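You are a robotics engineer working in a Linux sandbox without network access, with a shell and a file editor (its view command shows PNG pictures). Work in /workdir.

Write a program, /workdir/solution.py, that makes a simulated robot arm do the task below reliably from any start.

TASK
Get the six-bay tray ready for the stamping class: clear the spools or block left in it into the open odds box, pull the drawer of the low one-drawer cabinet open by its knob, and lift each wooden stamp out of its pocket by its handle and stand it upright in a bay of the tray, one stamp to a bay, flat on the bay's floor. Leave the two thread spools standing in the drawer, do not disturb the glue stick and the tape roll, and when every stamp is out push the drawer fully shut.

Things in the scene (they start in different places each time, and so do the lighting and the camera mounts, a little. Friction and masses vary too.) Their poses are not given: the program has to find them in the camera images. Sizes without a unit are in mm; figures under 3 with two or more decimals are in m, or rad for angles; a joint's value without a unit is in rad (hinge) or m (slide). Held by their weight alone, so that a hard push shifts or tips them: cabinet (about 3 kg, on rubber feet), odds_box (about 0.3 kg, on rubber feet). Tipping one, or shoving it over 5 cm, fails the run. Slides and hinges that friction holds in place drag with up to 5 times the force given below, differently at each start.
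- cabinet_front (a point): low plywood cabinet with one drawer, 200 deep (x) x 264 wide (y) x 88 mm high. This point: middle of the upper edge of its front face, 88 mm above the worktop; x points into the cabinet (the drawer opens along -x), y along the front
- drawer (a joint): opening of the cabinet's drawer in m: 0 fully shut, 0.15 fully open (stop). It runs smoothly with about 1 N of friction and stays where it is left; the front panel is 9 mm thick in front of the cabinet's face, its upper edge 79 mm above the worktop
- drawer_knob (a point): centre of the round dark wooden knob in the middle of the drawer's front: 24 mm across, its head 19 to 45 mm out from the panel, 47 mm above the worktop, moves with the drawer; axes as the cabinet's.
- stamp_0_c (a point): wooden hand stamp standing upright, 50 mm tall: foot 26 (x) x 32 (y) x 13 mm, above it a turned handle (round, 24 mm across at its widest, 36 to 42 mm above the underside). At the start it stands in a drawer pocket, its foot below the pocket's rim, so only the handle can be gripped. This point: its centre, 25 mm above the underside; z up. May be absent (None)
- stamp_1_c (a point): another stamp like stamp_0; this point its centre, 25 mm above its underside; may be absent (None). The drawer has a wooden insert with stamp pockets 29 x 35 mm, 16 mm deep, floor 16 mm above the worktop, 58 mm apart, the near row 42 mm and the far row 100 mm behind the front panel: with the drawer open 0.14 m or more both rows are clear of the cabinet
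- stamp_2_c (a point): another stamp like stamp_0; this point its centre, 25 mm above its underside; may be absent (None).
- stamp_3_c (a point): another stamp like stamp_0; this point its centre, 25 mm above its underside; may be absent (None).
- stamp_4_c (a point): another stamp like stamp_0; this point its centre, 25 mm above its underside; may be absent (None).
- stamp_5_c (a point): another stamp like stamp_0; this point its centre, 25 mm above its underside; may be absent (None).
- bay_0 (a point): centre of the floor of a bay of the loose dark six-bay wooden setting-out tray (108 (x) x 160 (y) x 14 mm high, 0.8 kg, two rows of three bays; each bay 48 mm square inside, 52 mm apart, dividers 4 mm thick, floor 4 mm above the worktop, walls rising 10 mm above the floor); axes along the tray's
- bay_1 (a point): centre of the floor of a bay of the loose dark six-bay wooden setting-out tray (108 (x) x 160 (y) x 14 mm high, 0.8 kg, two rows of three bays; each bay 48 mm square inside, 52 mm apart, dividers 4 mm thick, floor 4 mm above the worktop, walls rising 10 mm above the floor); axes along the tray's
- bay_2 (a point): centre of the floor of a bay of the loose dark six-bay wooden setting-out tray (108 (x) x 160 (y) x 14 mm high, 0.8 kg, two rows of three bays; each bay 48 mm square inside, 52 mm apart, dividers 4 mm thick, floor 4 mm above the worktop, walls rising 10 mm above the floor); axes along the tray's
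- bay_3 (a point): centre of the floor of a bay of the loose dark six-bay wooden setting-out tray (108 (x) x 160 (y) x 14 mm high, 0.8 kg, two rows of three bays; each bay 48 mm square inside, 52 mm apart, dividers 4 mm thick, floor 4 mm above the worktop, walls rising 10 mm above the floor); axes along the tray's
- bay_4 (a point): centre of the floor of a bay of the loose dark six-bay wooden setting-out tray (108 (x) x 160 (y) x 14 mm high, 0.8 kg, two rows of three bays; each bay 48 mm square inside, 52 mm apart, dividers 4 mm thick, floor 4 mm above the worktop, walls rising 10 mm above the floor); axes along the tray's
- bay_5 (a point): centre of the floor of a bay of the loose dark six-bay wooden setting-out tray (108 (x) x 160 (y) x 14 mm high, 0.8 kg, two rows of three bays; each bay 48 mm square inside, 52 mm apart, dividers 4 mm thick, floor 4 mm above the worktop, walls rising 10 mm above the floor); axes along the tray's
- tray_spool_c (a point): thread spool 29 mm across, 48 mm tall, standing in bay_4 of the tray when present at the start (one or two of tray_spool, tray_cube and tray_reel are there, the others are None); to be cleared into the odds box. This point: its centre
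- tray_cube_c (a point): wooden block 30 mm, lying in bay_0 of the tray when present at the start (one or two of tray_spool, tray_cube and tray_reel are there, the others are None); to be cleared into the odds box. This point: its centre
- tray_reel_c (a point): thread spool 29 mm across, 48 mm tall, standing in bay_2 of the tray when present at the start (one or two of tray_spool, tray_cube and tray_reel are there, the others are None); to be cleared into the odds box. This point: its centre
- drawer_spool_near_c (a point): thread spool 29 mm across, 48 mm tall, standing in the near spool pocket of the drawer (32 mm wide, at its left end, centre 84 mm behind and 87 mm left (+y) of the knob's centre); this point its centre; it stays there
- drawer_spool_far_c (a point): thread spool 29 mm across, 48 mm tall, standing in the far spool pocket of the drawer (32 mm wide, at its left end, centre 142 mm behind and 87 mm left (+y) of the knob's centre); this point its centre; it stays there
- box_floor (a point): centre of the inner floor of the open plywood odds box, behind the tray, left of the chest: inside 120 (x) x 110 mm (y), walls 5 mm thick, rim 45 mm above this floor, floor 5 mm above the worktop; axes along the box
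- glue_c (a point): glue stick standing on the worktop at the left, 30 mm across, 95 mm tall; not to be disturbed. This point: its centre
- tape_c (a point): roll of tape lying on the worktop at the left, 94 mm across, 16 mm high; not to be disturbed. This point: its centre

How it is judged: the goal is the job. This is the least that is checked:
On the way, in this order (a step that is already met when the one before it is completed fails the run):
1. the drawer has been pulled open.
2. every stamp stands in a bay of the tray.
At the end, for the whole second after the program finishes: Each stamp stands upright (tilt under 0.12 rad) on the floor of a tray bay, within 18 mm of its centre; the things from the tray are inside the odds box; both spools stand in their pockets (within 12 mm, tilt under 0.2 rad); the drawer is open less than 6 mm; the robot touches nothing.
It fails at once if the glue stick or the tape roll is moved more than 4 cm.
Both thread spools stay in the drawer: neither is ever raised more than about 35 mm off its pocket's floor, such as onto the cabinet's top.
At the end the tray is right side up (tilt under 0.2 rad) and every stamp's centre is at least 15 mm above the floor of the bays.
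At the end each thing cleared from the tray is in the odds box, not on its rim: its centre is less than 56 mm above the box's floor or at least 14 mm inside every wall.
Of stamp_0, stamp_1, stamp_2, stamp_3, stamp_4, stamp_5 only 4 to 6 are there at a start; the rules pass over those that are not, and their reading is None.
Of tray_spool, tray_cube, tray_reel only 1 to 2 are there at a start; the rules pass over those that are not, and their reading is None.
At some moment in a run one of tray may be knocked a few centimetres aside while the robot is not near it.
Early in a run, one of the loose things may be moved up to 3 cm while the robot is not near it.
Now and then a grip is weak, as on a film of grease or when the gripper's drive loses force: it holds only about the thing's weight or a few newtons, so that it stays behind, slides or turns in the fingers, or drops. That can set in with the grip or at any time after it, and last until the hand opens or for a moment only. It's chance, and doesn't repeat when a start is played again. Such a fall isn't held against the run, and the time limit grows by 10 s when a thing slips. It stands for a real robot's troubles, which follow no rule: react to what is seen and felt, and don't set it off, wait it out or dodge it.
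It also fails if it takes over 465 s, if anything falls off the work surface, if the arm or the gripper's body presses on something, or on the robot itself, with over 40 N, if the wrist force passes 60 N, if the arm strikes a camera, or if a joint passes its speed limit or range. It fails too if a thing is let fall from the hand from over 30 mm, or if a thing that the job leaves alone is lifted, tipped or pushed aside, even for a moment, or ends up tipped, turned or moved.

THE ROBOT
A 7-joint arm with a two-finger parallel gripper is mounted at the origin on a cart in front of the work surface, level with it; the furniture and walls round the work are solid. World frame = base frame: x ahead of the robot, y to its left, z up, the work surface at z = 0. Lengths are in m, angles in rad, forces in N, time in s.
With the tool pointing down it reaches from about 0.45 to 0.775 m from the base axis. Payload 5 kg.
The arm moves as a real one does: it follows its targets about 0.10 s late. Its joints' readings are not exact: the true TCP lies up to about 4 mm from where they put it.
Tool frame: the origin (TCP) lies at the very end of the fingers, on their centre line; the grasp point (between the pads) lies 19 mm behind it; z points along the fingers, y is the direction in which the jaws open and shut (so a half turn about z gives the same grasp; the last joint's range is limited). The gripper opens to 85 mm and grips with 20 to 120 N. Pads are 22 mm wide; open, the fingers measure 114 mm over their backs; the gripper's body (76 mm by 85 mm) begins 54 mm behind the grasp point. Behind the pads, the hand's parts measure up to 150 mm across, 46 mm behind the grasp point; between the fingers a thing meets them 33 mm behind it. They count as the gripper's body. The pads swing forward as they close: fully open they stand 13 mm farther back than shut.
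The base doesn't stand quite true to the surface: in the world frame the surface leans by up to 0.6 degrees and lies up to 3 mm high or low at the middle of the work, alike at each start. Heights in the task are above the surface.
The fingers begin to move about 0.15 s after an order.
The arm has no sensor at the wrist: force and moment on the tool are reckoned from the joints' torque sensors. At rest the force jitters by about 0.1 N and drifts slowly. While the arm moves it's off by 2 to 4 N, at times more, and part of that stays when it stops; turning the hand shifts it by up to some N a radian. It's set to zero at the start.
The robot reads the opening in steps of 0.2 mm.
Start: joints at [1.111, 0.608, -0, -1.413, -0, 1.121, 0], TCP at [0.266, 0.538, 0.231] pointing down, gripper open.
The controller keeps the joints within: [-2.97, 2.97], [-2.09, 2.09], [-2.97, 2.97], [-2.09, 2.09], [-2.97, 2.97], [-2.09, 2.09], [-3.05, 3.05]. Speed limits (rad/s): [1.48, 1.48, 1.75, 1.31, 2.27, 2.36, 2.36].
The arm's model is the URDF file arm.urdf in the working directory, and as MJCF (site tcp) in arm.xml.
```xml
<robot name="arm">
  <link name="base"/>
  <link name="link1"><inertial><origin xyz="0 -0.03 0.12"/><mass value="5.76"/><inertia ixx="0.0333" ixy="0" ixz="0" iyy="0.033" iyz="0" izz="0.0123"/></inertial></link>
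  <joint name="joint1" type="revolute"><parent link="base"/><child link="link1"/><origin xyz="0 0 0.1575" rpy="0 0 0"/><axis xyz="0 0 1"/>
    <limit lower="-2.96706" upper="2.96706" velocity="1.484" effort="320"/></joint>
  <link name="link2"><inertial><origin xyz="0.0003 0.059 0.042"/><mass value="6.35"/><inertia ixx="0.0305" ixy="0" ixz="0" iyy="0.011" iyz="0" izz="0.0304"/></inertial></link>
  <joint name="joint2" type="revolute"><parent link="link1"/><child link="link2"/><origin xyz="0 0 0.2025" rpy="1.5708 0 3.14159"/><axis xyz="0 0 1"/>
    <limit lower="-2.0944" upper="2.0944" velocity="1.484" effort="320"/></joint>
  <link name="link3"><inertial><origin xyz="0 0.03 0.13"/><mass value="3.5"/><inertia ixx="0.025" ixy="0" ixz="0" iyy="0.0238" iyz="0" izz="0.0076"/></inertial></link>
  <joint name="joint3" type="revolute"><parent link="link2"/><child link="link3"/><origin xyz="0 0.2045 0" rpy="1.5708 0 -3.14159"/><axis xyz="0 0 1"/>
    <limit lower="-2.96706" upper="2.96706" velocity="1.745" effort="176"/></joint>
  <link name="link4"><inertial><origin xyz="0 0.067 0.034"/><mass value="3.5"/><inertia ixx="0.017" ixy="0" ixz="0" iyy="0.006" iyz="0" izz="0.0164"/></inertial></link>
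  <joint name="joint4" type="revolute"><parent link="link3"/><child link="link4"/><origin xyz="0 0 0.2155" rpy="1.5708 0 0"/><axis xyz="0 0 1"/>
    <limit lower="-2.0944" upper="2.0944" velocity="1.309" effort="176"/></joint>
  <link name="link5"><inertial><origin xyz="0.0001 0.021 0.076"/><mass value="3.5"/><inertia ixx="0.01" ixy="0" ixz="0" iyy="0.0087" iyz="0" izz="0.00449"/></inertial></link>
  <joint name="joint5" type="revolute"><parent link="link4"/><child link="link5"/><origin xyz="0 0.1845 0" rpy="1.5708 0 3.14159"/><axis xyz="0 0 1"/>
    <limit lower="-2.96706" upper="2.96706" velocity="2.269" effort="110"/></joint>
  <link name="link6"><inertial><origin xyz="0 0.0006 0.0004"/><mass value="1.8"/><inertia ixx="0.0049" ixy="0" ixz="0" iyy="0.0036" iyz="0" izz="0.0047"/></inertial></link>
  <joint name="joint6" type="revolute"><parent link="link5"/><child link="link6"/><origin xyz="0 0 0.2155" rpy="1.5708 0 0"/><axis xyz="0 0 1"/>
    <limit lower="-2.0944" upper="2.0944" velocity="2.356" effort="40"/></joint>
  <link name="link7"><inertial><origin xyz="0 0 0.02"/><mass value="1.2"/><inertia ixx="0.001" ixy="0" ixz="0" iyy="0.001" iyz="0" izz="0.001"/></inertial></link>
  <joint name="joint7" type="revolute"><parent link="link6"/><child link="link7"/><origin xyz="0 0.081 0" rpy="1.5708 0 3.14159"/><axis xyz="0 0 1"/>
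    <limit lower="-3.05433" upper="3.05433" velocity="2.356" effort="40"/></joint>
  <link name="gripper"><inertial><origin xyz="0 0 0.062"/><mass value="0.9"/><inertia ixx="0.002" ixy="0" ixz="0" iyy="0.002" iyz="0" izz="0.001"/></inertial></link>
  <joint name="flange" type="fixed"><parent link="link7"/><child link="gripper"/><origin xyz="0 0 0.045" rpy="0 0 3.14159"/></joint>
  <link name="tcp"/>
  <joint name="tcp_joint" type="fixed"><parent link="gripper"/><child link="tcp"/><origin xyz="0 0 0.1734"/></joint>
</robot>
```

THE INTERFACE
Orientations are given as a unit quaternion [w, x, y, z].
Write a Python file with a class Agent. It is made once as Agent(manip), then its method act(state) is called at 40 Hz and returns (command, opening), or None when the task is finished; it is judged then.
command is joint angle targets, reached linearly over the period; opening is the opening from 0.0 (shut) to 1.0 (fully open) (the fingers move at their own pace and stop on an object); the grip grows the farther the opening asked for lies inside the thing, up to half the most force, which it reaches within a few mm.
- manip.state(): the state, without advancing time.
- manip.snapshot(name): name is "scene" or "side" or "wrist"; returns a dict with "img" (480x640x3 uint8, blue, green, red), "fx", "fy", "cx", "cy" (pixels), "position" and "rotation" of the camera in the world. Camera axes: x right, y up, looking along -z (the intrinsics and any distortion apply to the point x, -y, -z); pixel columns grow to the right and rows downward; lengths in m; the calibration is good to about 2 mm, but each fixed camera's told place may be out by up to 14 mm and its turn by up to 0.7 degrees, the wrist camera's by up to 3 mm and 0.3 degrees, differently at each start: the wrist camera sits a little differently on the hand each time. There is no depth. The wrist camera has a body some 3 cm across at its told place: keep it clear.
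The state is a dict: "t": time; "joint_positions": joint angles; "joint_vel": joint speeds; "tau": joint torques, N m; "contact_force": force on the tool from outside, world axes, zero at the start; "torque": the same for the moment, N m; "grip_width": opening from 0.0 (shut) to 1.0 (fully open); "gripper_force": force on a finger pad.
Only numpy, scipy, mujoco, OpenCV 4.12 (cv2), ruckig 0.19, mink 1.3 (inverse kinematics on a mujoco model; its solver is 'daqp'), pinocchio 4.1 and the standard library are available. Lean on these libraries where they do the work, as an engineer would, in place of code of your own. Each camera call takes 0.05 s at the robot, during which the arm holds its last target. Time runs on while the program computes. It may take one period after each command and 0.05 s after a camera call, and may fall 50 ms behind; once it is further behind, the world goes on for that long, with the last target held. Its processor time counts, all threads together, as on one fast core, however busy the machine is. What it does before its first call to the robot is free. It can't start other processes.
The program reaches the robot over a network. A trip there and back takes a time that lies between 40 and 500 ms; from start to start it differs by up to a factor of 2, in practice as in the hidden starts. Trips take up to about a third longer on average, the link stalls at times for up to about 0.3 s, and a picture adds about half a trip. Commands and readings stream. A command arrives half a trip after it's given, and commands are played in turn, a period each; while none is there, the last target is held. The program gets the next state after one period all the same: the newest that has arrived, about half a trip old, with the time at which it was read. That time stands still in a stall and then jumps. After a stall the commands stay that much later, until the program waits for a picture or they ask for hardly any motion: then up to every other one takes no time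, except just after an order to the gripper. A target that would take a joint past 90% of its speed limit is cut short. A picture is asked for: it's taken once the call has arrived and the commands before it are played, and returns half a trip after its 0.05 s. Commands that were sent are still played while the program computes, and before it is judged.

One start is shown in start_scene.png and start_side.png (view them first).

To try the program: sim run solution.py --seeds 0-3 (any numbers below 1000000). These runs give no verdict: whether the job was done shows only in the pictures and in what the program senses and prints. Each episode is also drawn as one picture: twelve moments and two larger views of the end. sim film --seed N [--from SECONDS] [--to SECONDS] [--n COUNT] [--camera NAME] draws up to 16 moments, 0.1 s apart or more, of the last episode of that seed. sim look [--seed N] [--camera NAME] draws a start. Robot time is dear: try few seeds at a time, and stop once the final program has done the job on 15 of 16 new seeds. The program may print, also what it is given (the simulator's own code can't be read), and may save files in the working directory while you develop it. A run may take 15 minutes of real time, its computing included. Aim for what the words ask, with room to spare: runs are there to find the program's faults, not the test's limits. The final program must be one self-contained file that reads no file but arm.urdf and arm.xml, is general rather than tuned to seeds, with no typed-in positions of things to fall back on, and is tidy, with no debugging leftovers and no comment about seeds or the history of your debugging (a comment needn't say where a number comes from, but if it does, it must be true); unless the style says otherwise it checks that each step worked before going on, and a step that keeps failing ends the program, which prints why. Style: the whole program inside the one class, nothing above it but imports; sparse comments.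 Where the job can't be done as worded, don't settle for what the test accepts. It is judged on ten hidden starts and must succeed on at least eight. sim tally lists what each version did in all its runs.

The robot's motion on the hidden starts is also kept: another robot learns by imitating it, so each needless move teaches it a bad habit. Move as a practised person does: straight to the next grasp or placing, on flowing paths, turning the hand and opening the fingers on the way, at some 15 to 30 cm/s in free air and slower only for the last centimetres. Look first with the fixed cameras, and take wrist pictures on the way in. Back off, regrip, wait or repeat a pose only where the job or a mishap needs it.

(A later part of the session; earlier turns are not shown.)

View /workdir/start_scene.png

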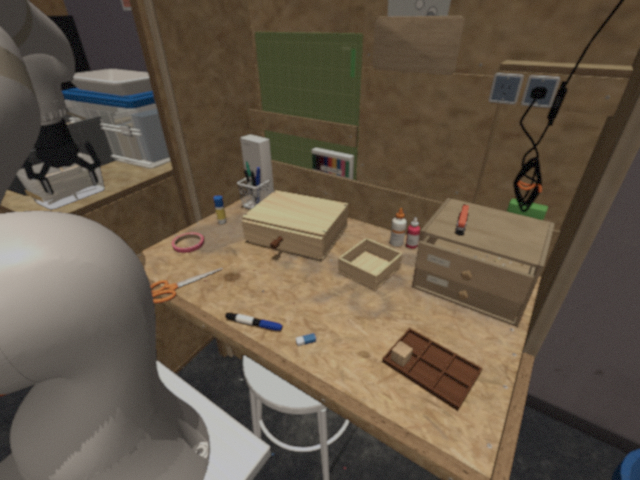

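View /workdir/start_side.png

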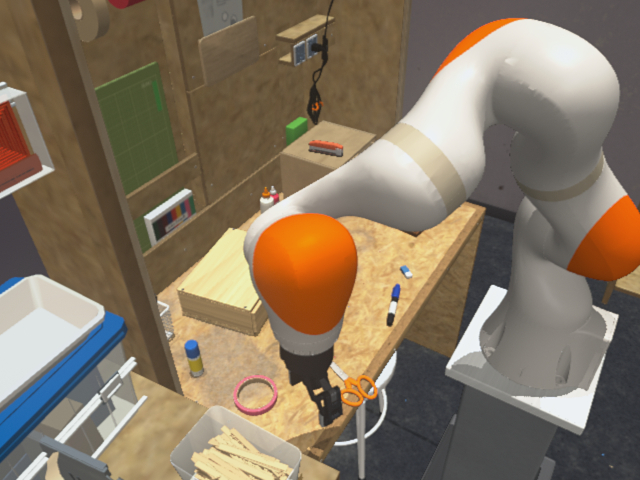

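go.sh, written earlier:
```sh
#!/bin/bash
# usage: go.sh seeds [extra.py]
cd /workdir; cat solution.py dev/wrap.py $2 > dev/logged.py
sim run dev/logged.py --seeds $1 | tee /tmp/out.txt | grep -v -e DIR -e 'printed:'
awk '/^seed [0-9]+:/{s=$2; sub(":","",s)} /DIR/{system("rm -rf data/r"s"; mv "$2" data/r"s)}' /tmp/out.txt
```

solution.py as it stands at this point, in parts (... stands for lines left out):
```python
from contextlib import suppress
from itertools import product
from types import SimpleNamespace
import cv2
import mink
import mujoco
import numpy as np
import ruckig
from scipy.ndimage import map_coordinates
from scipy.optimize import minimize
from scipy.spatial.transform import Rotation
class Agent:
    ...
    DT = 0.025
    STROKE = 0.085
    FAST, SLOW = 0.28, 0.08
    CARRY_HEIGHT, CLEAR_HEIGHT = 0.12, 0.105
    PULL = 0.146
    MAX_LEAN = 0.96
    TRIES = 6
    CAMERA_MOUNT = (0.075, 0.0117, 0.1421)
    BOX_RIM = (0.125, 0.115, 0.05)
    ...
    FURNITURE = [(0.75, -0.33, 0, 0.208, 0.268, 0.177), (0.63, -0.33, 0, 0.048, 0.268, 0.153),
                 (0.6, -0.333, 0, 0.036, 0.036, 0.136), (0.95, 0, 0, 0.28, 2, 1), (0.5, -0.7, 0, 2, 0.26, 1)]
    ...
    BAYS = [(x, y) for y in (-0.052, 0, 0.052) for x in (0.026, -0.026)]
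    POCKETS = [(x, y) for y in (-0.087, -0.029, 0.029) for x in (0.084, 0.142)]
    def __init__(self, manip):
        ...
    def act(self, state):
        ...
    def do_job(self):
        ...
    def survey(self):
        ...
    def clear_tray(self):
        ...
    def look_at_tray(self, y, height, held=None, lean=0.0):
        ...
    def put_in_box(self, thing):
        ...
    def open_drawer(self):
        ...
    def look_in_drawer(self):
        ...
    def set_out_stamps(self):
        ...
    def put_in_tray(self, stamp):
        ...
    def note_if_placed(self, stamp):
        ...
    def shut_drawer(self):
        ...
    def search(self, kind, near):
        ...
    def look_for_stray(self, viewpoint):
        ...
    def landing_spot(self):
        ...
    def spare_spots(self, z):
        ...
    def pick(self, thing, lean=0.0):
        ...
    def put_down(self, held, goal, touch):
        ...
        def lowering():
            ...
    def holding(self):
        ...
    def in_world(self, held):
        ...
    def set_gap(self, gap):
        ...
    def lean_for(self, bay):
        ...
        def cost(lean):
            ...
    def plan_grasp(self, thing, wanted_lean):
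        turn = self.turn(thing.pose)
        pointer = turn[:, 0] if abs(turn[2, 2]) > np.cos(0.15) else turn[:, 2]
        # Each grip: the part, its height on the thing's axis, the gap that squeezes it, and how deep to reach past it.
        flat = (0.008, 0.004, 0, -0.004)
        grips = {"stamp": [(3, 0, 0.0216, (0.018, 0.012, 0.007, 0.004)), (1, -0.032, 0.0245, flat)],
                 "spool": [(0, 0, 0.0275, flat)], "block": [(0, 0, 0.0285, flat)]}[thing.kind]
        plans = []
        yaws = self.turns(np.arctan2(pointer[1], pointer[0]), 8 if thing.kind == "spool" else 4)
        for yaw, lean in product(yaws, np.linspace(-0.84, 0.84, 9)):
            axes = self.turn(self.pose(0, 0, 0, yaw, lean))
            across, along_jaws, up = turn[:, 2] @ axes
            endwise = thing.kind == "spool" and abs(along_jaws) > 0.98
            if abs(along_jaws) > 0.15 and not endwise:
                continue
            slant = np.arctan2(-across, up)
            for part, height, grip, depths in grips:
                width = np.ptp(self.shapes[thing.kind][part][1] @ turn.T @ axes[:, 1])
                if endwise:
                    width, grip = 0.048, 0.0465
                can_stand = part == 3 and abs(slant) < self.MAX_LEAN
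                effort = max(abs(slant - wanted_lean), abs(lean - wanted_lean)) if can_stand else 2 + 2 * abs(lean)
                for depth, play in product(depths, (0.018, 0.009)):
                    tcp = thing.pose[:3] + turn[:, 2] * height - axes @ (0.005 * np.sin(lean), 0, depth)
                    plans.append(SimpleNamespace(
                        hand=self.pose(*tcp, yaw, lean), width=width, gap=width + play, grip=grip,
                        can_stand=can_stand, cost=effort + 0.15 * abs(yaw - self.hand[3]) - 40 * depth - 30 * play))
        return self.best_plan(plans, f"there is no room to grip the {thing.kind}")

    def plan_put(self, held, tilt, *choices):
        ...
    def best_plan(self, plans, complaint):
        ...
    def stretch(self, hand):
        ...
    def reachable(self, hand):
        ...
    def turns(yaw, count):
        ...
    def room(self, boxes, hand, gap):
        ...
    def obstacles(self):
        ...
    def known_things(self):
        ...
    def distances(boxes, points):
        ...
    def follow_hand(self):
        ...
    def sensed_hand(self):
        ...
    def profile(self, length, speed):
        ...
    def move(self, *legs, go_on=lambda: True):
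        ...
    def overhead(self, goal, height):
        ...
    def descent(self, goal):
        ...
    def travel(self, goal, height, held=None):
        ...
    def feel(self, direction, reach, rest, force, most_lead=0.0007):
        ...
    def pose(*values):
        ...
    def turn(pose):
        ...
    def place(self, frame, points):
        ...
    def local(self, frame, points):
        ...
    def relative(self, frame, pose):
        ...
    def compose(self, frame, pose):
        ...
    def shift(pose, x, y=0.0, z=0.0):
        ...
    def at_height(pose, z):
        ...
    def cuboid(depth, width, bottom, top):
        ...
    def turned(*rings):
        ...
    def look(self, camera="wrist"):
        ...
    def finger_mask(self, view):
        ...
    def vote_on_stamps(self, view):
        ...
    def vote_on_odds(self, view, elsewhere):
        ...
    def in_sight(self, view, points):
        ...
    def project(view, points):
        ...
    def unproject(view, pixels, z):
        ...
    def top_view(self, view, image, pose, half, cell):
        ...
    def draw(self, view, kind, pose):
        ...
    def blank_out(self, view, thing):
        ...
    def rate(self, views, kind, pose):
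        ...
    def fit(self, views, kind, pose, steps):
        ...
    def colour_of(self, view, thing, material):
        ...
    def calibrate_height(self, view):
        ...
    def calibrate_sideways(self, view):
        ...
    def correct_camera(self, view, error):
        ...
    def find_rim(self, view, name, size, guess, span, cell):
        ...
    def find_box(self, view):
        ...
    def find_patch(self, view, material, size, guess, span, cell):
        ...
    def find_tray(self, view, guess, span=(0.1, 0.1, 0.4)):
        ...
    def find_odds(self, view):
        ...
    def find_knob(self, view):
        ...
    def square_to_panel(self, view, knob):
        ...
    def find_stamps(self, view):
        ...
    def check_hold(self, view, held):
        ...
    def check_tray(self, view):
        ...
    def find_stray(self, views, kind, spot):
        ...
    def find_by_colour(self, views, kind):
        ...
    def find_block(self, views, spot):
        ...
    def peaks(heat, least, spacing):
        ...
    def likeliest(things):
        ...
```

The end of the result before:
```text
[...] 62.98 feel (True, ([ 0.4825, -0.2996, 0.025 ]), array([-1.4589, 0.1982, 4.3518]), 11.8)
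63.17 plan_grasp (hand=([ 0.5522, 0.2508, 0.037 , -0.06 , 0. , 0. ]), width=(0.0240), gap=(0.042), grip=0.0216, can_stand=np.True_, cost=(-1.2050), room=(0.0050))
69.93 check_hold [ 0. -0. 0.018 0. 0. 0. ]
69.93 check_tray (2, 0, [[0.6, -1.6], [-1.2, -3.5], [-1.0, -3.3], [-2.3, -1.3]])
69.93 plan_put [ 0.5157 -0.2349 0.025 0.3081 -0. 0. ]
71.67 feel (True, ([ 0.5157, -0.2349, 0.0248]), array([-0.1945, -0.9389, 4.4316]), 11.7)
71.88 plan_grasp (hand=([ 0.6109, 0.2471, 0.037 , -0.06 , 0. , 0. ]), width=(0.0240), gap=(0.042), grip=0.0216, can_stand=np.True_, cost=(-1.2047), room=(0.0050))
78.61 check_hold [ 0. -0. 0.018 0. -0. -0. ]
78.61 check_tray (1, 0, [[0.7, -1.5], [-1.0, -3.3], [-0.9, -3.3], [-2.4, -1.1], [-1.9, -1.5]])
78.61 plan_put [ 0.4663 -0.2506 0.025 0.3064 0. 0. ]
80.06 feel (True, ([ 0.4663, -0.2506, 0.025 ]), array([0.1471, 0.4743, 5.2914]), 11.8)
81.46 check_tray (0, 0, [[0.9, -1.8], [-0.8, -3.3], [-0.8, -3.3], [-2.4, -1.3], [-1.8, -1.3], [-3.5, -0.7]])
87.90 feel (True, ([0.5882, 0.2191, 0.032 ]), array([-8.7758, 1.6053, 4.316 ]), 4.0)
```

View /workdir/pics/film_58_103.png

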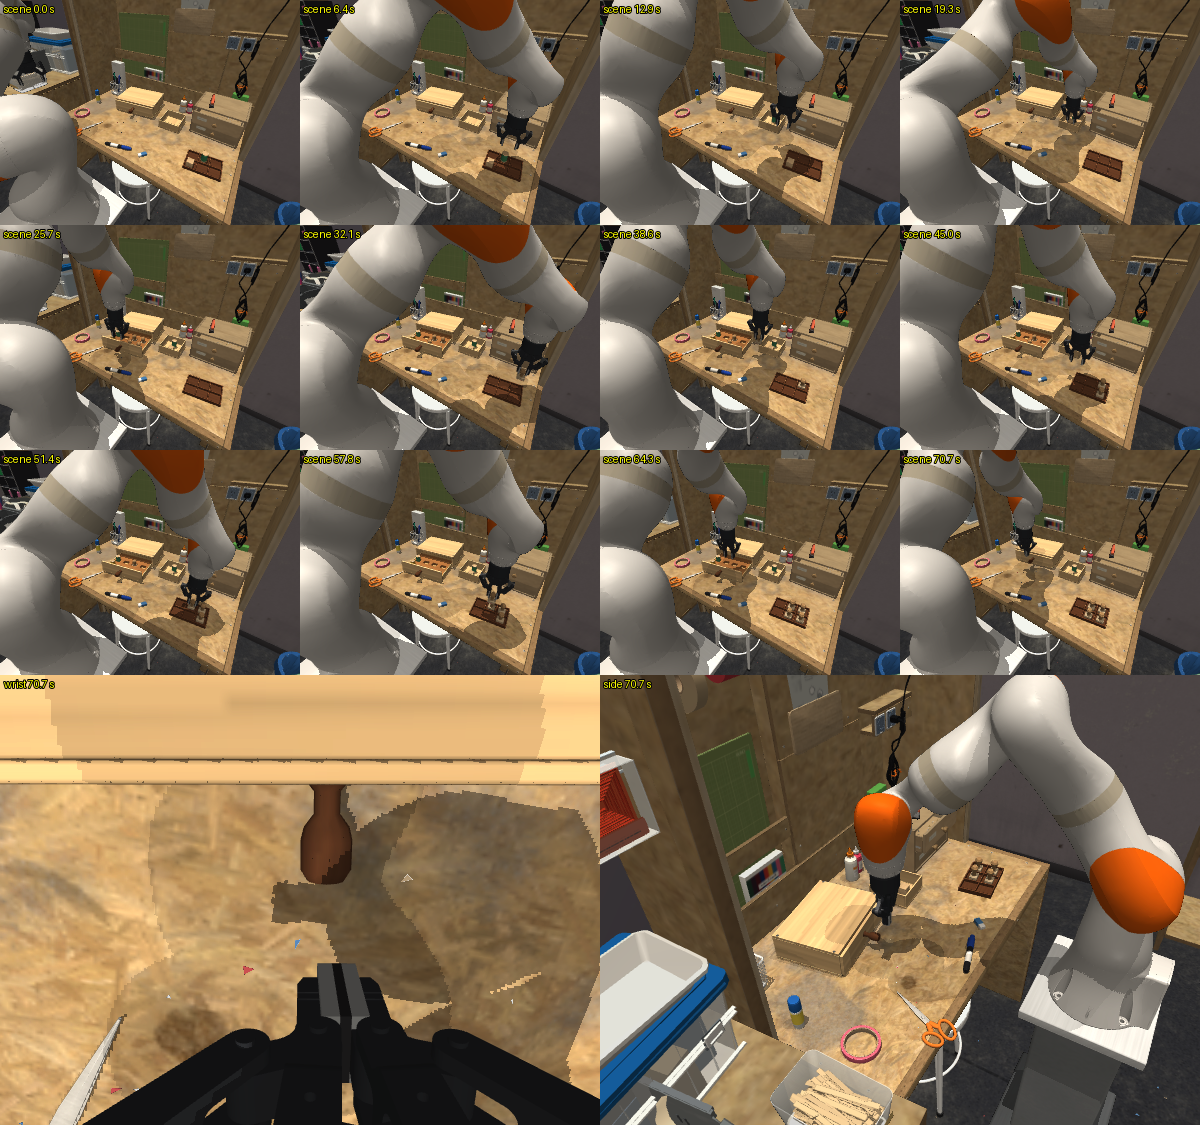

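```bash
cd /workdir && sed -i 's/(0.018, 0.012, 0.007, 0.004)/(0.018, 0.0155, 0.012, 0.007, 0.004)/' solution.py && md5sum solution.py && sim run solution.py --seeds 104-107
```

```text
0891ce88f33426034ecce97b7490e68f  solution.py
seed 104: ran (77.92 s, 1.01 s of it while the program computed)
  peaks (forces smoothed over 0.04 s; joint_speed as a share of its limit): {'wrist_N': 20.65, 'joint_speed': 0.57}
  printed:
    Done: 2 in the odds box, 5 stamps in the tray, drawer shut.
seed 105: ran (63.38 s, 0.72 s of it while the program computed)
  peaks (forces smoothed over 0.04 s; joint_speed as a share of its limit): {'wrist_N': 16.3, 'joint_speed': 0.49}
  printed:
    Done: 1 in the odds box, 4 stamps in the tray, drawer shut.
seed 106: ran (88.81 s, 1.29 s of it while the program computed)
  peaks (forces smoothed over 0.04 s; joint_speed as a share of its limit): {'wrist_N': 18.08, 'joint_speed': 0.55}
  printed:
    Done: 2 in the odds box, 6 stamps in the tray, drawer shut.
seed 107: ran (69.62 s, 0.92 s of it while the program computed)
  peaks (forces smoothed over 0.04 s; joint_speed as a share of its limit): {'wrist_N': 13.98, 'joint_speed': 0.54}
  printed:
    Done: 2 in the odds box, 4 stamps in the tray, drawer shut.
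seed 104 drawn, picture: /workdir/pics/film_64_104.png
seed 105 drawn, picture: /workdir/pics/film_64_105.png
seed 106 drawn, picture: /workdir/pics/film_64_106.png
seed 107 drawn, picture: /workdir/pics/film_64_107.png
4 run
```

View /workdir/pics/film_64_104.png

View /workdir/pics/film_64_105.png

View /workdir/pics/film_64_106.png

View /workdir/pics/film_64_107.png

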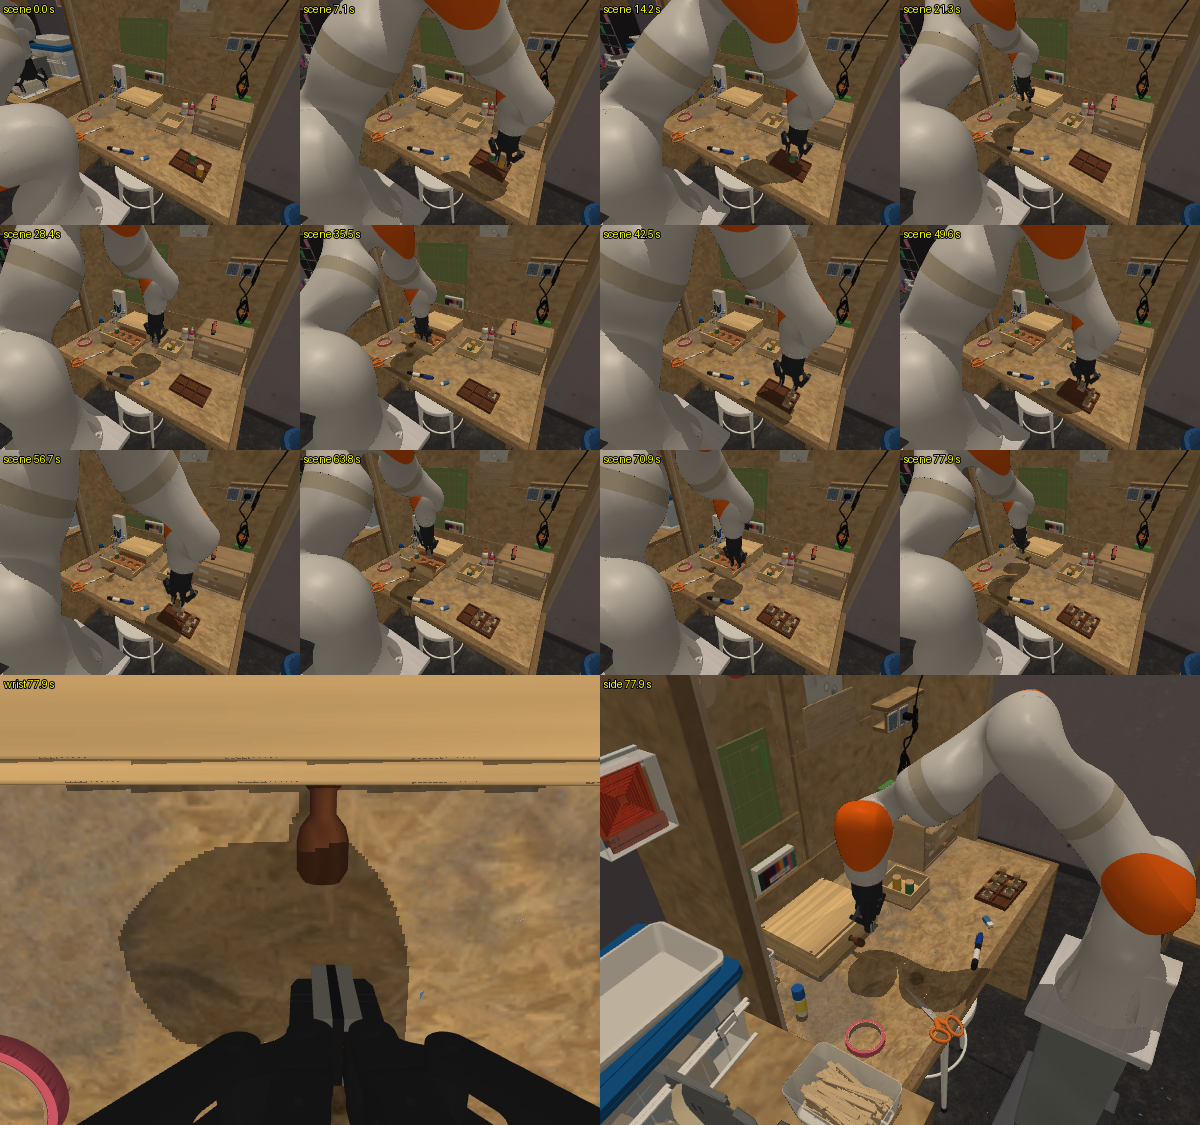

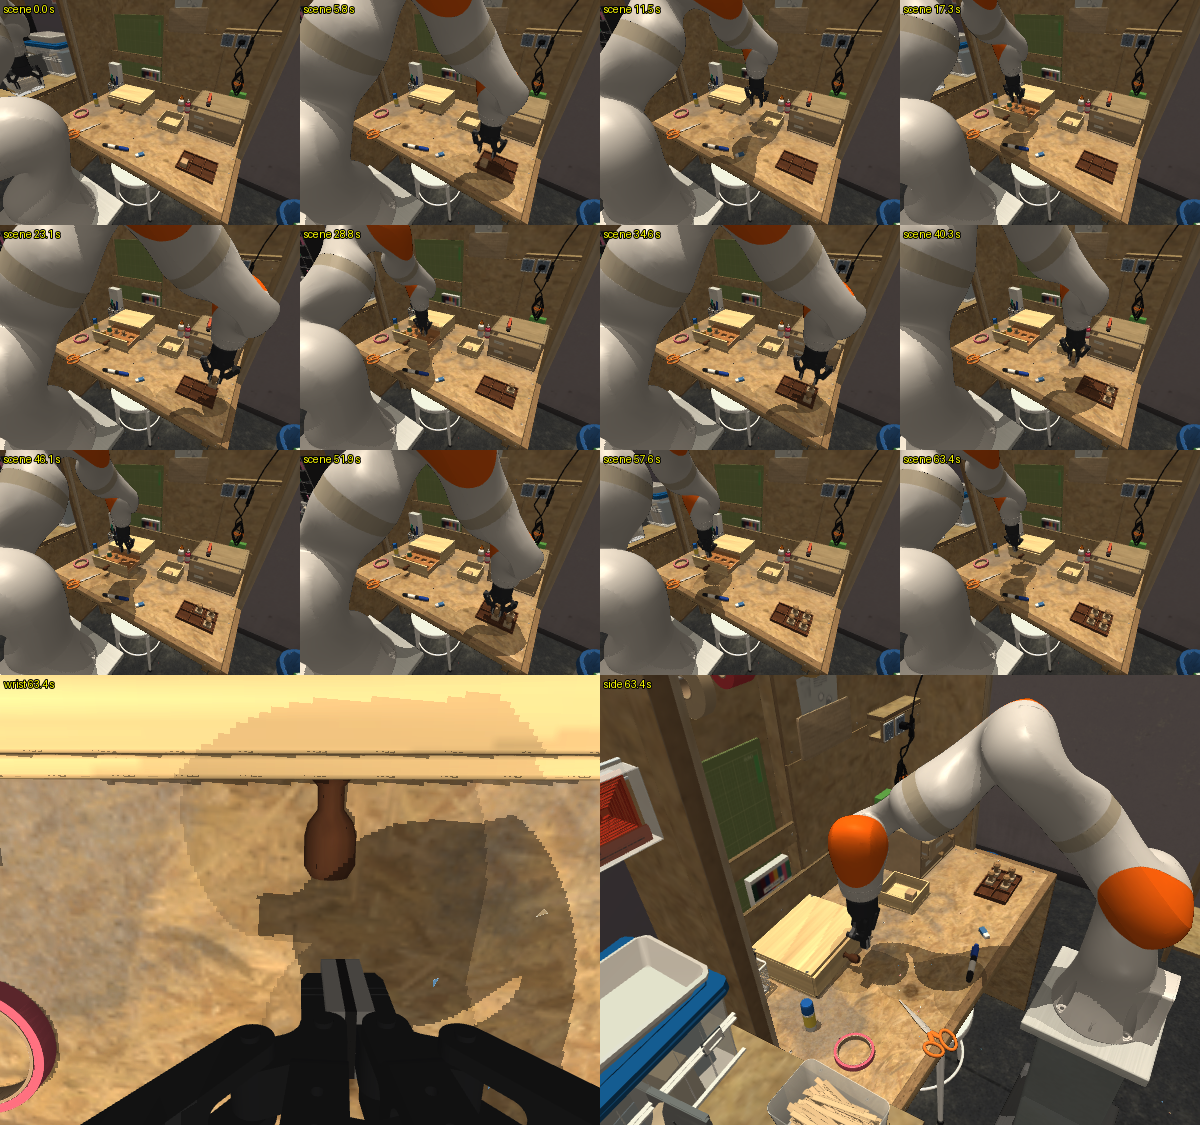

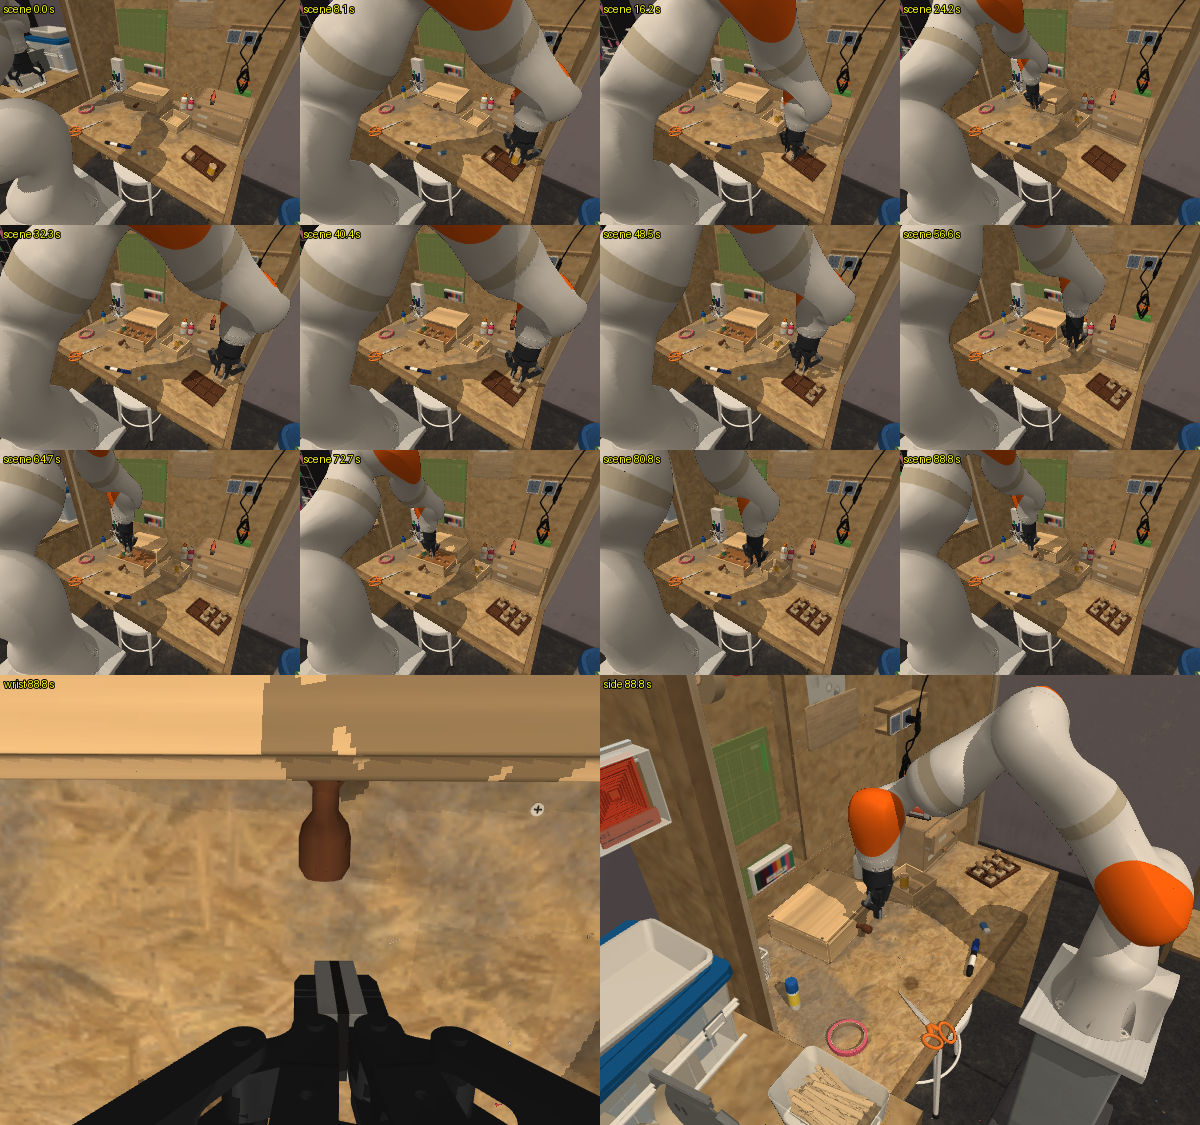

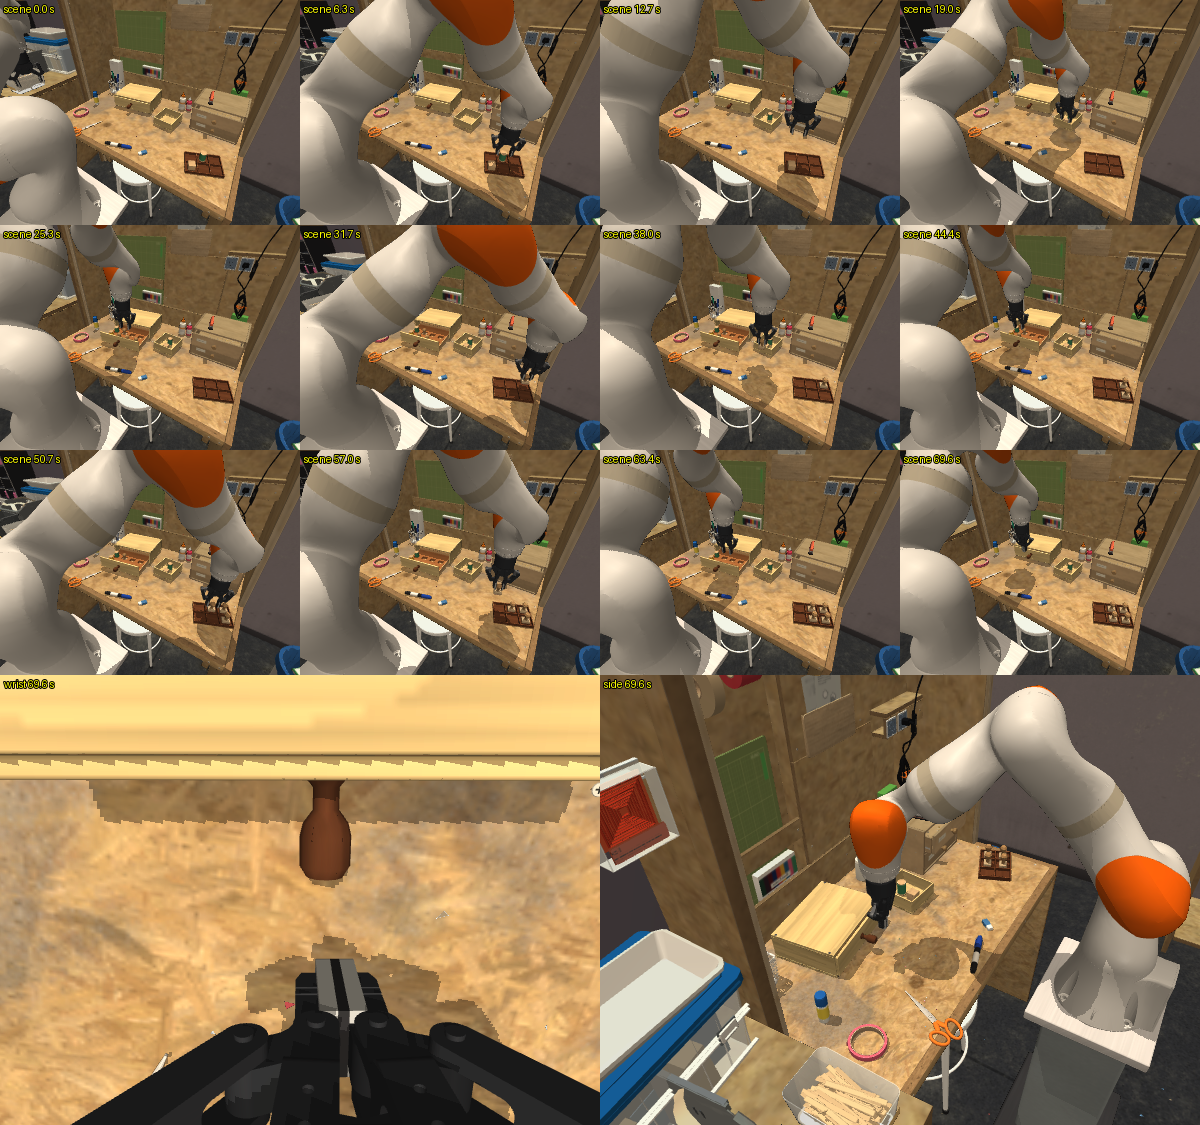

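```bash
cd /workdir && cat > dev/sheet.py <<'E'
import sys,subprocess,cv2,numpy as np,glob,os
rows=[]
for a in sys.argv[1:]:
    s,T=a.split(':'); T=float(T)
    o=subprocess.run(f'sim film --seed {s} --from {T-9.6:.2f} --to {T-6.2:.2f} --n 4 --camera wrist',shell=True,capture_output=True,text=True).stdout
    im=cv2.imread(o.split()[-1]); H,W=im.shape[:2]
    fr=[im[:H//2,:W//2],im[H//2:,W//2:]] if W/H<2 else [im[:,:W//4],im[:,-W//4:]]
    f=cv2.imread(max(glob.glob(f'pics/film_*_{s}.png'),key=os.path.getmtime))
    fr=[f[:225,:300]]+fr+[f[675:,:600],f[775:1075,720:1120]]
    r=np.hstack([cv2.resize(x,(400,300)) for x in fr]); cv2.putText(r,s,(150,25),0,.9,(255,255,255),2); rows.append(r)
cv2.imwrite('pics/sheet.png',np.vstack(rows))
E
python dev/sheet.py 104:77.92 105:63.38 106:88.81 107:69.62; sim run solution.py --seeds 108-111
```

View /workdir/pics/sheet.png

```text
seed 108: ran (77.34 s, 1.13 s of it while the program computed)
  peaks (forces smoothed over 0.04 s; joint_speed as a share of its limit): {'wrist_N': 19.17, 'joint_speed': 0.5}
  printed:
    Done: 1 in the odds box, 5 stamps in the tray, drawer shut.
seed 109: ran (83.78 s, 0.9 s of it while the program computed)
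  peaks (forces smoothed over 0.04 s; joint_speed as a share of its limit): {'wrist_N': 19.63, 'joint_speed': 0.46}
  printed:
    Done: 2 in the odds box, 5 stamps in the tray, drawer shut.
seed 110: ran (15.48 s, 0.3 s of it while the program computed)
  peaks (forces smoothed over 0.04 s; joint_speed as a share of its limit): {'wrist_N': 5.13, 'joint_speed': 0.43}
  printed:
    Giving up: there is no room to put the spool down
seed 111: ran (10.64 s, 0.24 s of it while the program computed)
  peaks (forces smoothed over 0.04 s; joint_speed as a share of its limit): {'wrist_N': 4.23, 'joint_speed': 0.43}
  printed:
    Giving up: there is no room to put the spool down
seed 108 drawn, picture: /workdir/pics/film_68_108.png
seed 109 drawn, picture: /workdir/pics/film_68_109.png
seed 110 drawn, picture: /workdir/pics/film_68_110.png
seed 111 drawn, picture: /workdir/pics/film_68_111.png
4 run
```

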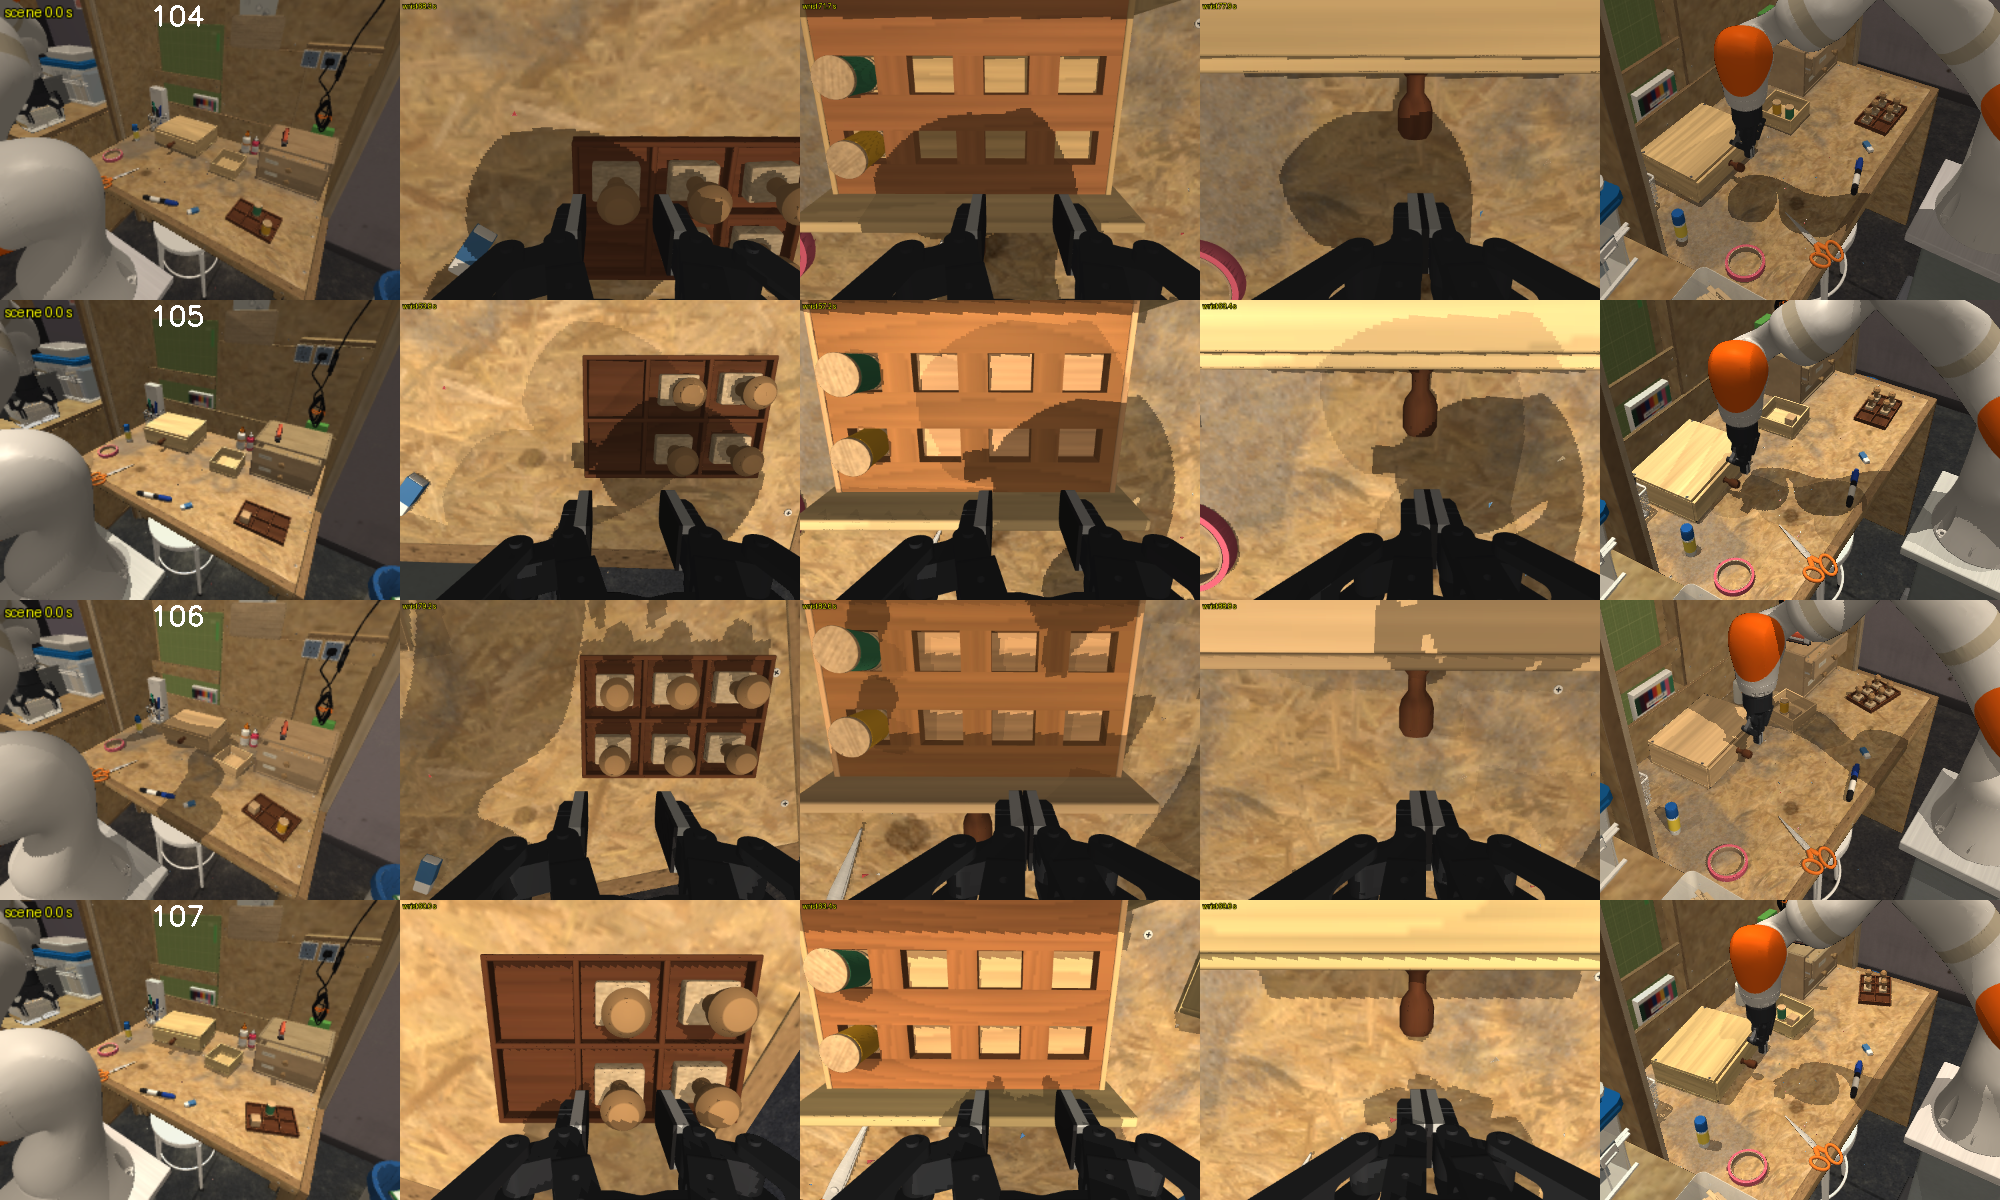

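View /workdir/pics/film_68_110.png

```bash
cd /workdir && echo "def SABOTAGE(s,r): return None if s.state['t']>20 else r" > /tmp/cut.py; dev/go.sh 110,111 /tmp/cut.py; cat data/r110/log.txt data/r111/log.txt | cut -c1-220
```

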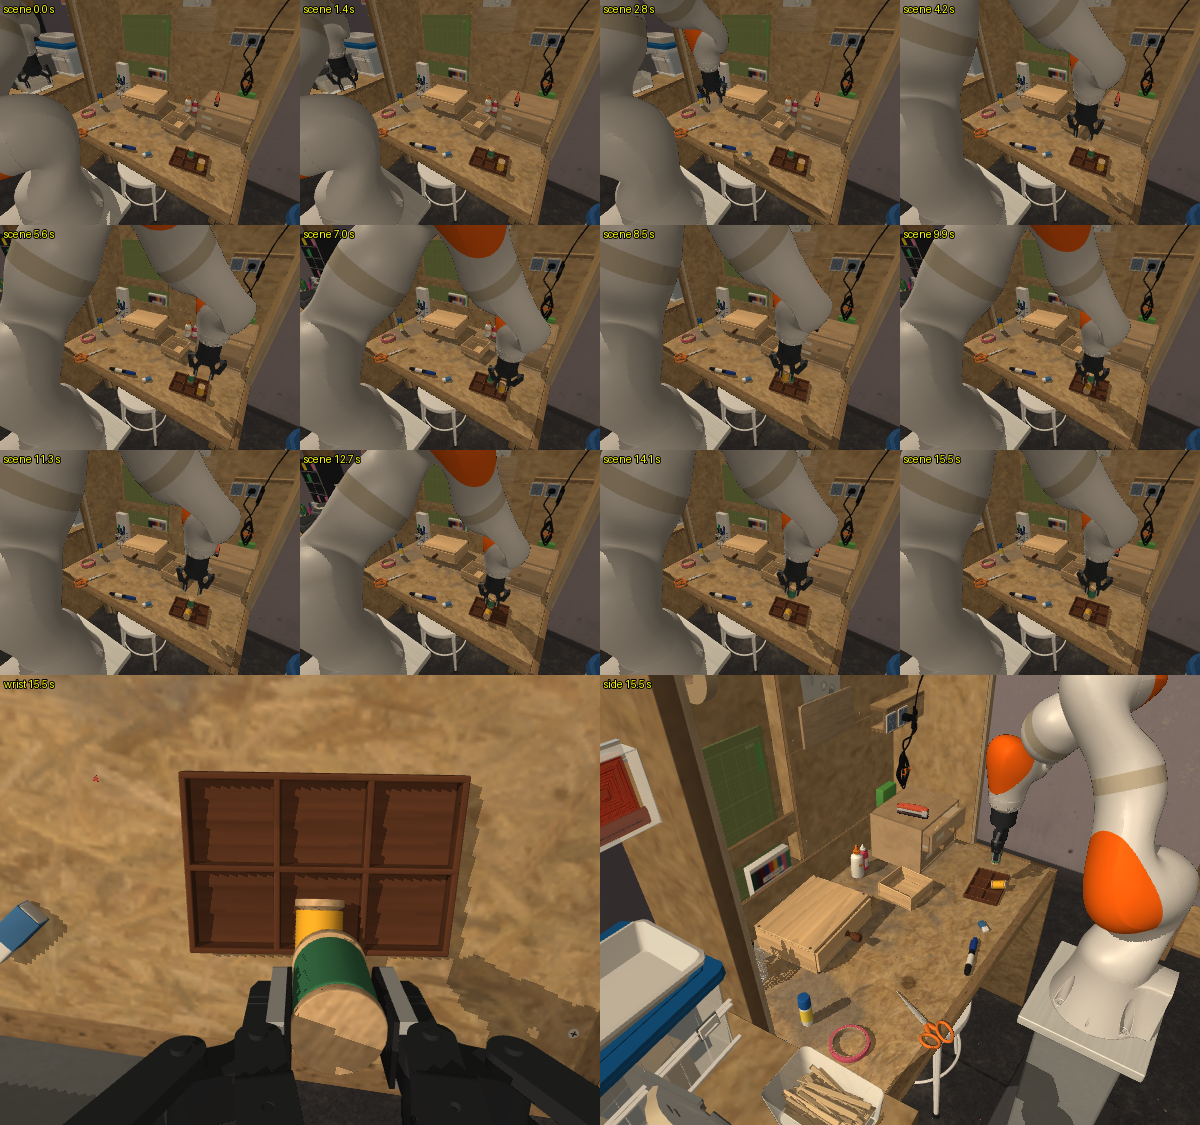

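```text
seed 110: ran (15.52 s, 0.38 s of it while the program computed)
  peaks (forces smoothed over 0.04 s; joint_speed as a share of its limit): {'wrist_N': 5.43, 'joint_speed': 0.45}
    Giving up: there is no room to put the spool down
seed 111: ran (10.66 s, 0.23 s of it while the program computed)
  peaks (forces smoothed over 0.04 s; joint_speed as a share of its limit): {'wrist_N': 4.05, 'joint_speed': 0.43}
    Giving up: there is no room to put the spool down
seed 110 drawn, picture: /workdir/pics/film_70_110.png
seed 111 drawn, picture: /workdir/pics/film_70_111.png
2 run
0.00 pic 0 scene survey
0.33 find_rim ('odds box', array([ 0.3889, -0.2604,  0.    ,  0.16  ,  0.    ,  0.    ]))
0.33 find_rim ('cabinet', array([0.752 , 0.1936, 0.    , 0.08  , 0.    , 0.    ]))
0.33 fit tray [ 0.4301 -0.2662  0.      0.1352  0.      0.    ] v=1789 m=0.47 a=3818
4.08 travel ('', 0.0, 47.9)
4.08 pic 1 wrist look_at_tray
4.66 fit tray [ 0.434  -0.2668  0.      0.1421  0.      0.    ] v=39216 m=0.72 a=54509
4.66 fit tray [ 0.4338 -0.2668 -0.0017  0.1433  0.      0.    ] v=39594 m=0.73 a=53870
4.66 correct_camera [-0.      0.      0.0017]
4.66 fit block [ 0.4075 -0.3366  0.019   1.0489  0.      0.    ] v=2248 m=0.57 a=3911
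4.66 fit spool [ 0.417  -0.3224  0.028   0.1433  0.      0.    ] v=3604 m=0.88 a=3801
4.66 fit block [ 0.4601 -0.2624  0.019  -0.1542  0.      0.    ] v=2557 m=0.70 a=3649
4.66 fit spool [ 0.4613 -0.2615  0.028   0.1433  0.      0.    ] v=3075 m=0.99 a=3123
4.66 plan_grasp namespace(hand=array([ 0.417 , -0.3224,  0.02  ,  0.1433,  0.    ,  0.    ]), width=np.float64(0.028999999999999995), gap=np.float64(0.04699999999999999), grip=0.0275, can_stand=False, cost=np.float64(1.1
7.58 travel ('', 27.8, 28.1)
7.58 pic 2 wrist put_in_box
8.07 find_rim ('odds box', array([ 0.4441, -0.2636,  0.    ,  0.16  ,  0.    ,  0.    ]))
8.07 plan_put [ 0.4185 -0.2677  0.036   0.16    0.      0.    ]
9.50 put_down 
10.29 travel ('', 0.0, 41.0)
10.29 pic 3 wrist look_at_tray
10.82 fit tray [ 0.4338 -0.2669  0.      0.146   0.      0.    ] v=40882 m=0.76 a=53551
10.82 fit block [ 0.4598 -0.2622  0.019  -0.3446  0.      0.    ] v=2601 m=0.71 a=3655
10.82 fit spool [ 0.4609 -0.2613  0.028   0.146   0.      0.    ] v=3078 m=0.98 a=3177
10.82 fit block [ 0.4081 -0.2707  0.019   0.146   0.      0.    ] v=-2460 m=-0.68 a=3616
10.82 fit spool [ 0.461  -0.2614  0.028   0.146   0.      0.    ] v=3076 m=0.99 a=3169
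10.82 plan_grasp namespace(hand=array([ 0.4609, -0.2613,  0.02  ,  0.146 ,  0.    ,  0.    ]), width=np.float64(0.029), gap=np.float64(0.047), grip=0.0275, can_stand=False, cost=np.float64(1.1403979197021972), room=np.fl
13.57 travel ('', 27.7, 28.1)
13.57 pic 4 wrist put_in_box
14.07 find_rim ('odds box', array([ 0.4175, -0.2683,  0.    ,  0.12  ,  0.    ,  0.    ]))
0.00 pic 0 scene survey
0.41 find_rim ('odds box', array([ 0.637 , -0.0986,  0.    ,  0.08  ,  0.    ,  0.    ]))
0.41 find_rim ('cabinet', array([ 0.6301, -0.3257,  0.    ,  0.04  ,  0.    ,  0.    ]))
0.41 fit tray [ 0.4566 -0.3373  0.      0.3625  0.      0.    ] v=1956 m=0.45 a=4302
4.34 travel ('', 0.0, 47.9)
4.34 pic 1 wrist look_at_tray
4.86 fit tray [ 0.4582 -0.3441  0.      0.3632  0.      0.    ] v=36373 m=0.68 a=53526
4.86 fit tray [ 0.4581 -0.3445 -0.004   0.3618  0.      0.    ] v=37281 m=0.72 a=52112
4.86 correct_camera [-0.     0.     0.004]
4.86 fit block [ 0.4436 -0.422   0.019   1.1018  0.      0.    ] v=2166 m=0.56 a=3853
4.86 fit spool [ 0.4521 -0.4049  0.028   0.3618  0.      0.    ] v=3481 m=0.91 a=3789
4.86 fit block [ 0.4148 -0.3035  0.019   0.3094  0.      0.    ] v=3473 m=0.94 a=3701
4.86 fit spool [ 0.4254 -0.3025  0.028   0.3618  0.      0.    ] v=1819 m=0.85 a=3393
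4.86 plan_grasp namespace(hand=array([ 0.4521, -0.4049,  0.02  ,  0.3618,  0.    ,  0.    ]), width=np.float64(0.028999999999999998), gap=np.float64(0.047), grip=0.0275, can_stand=False, cost=np.float64(1.140100255484214
8.70 travel ('', 27.8, 28.1)
8.70 pic 2 wrist put_in_box
9.24 find_rim ('odds box', array([ 0.6418, -0.1059,  0.    ,  0.04  ,  0.    ,  0.    ]))
```

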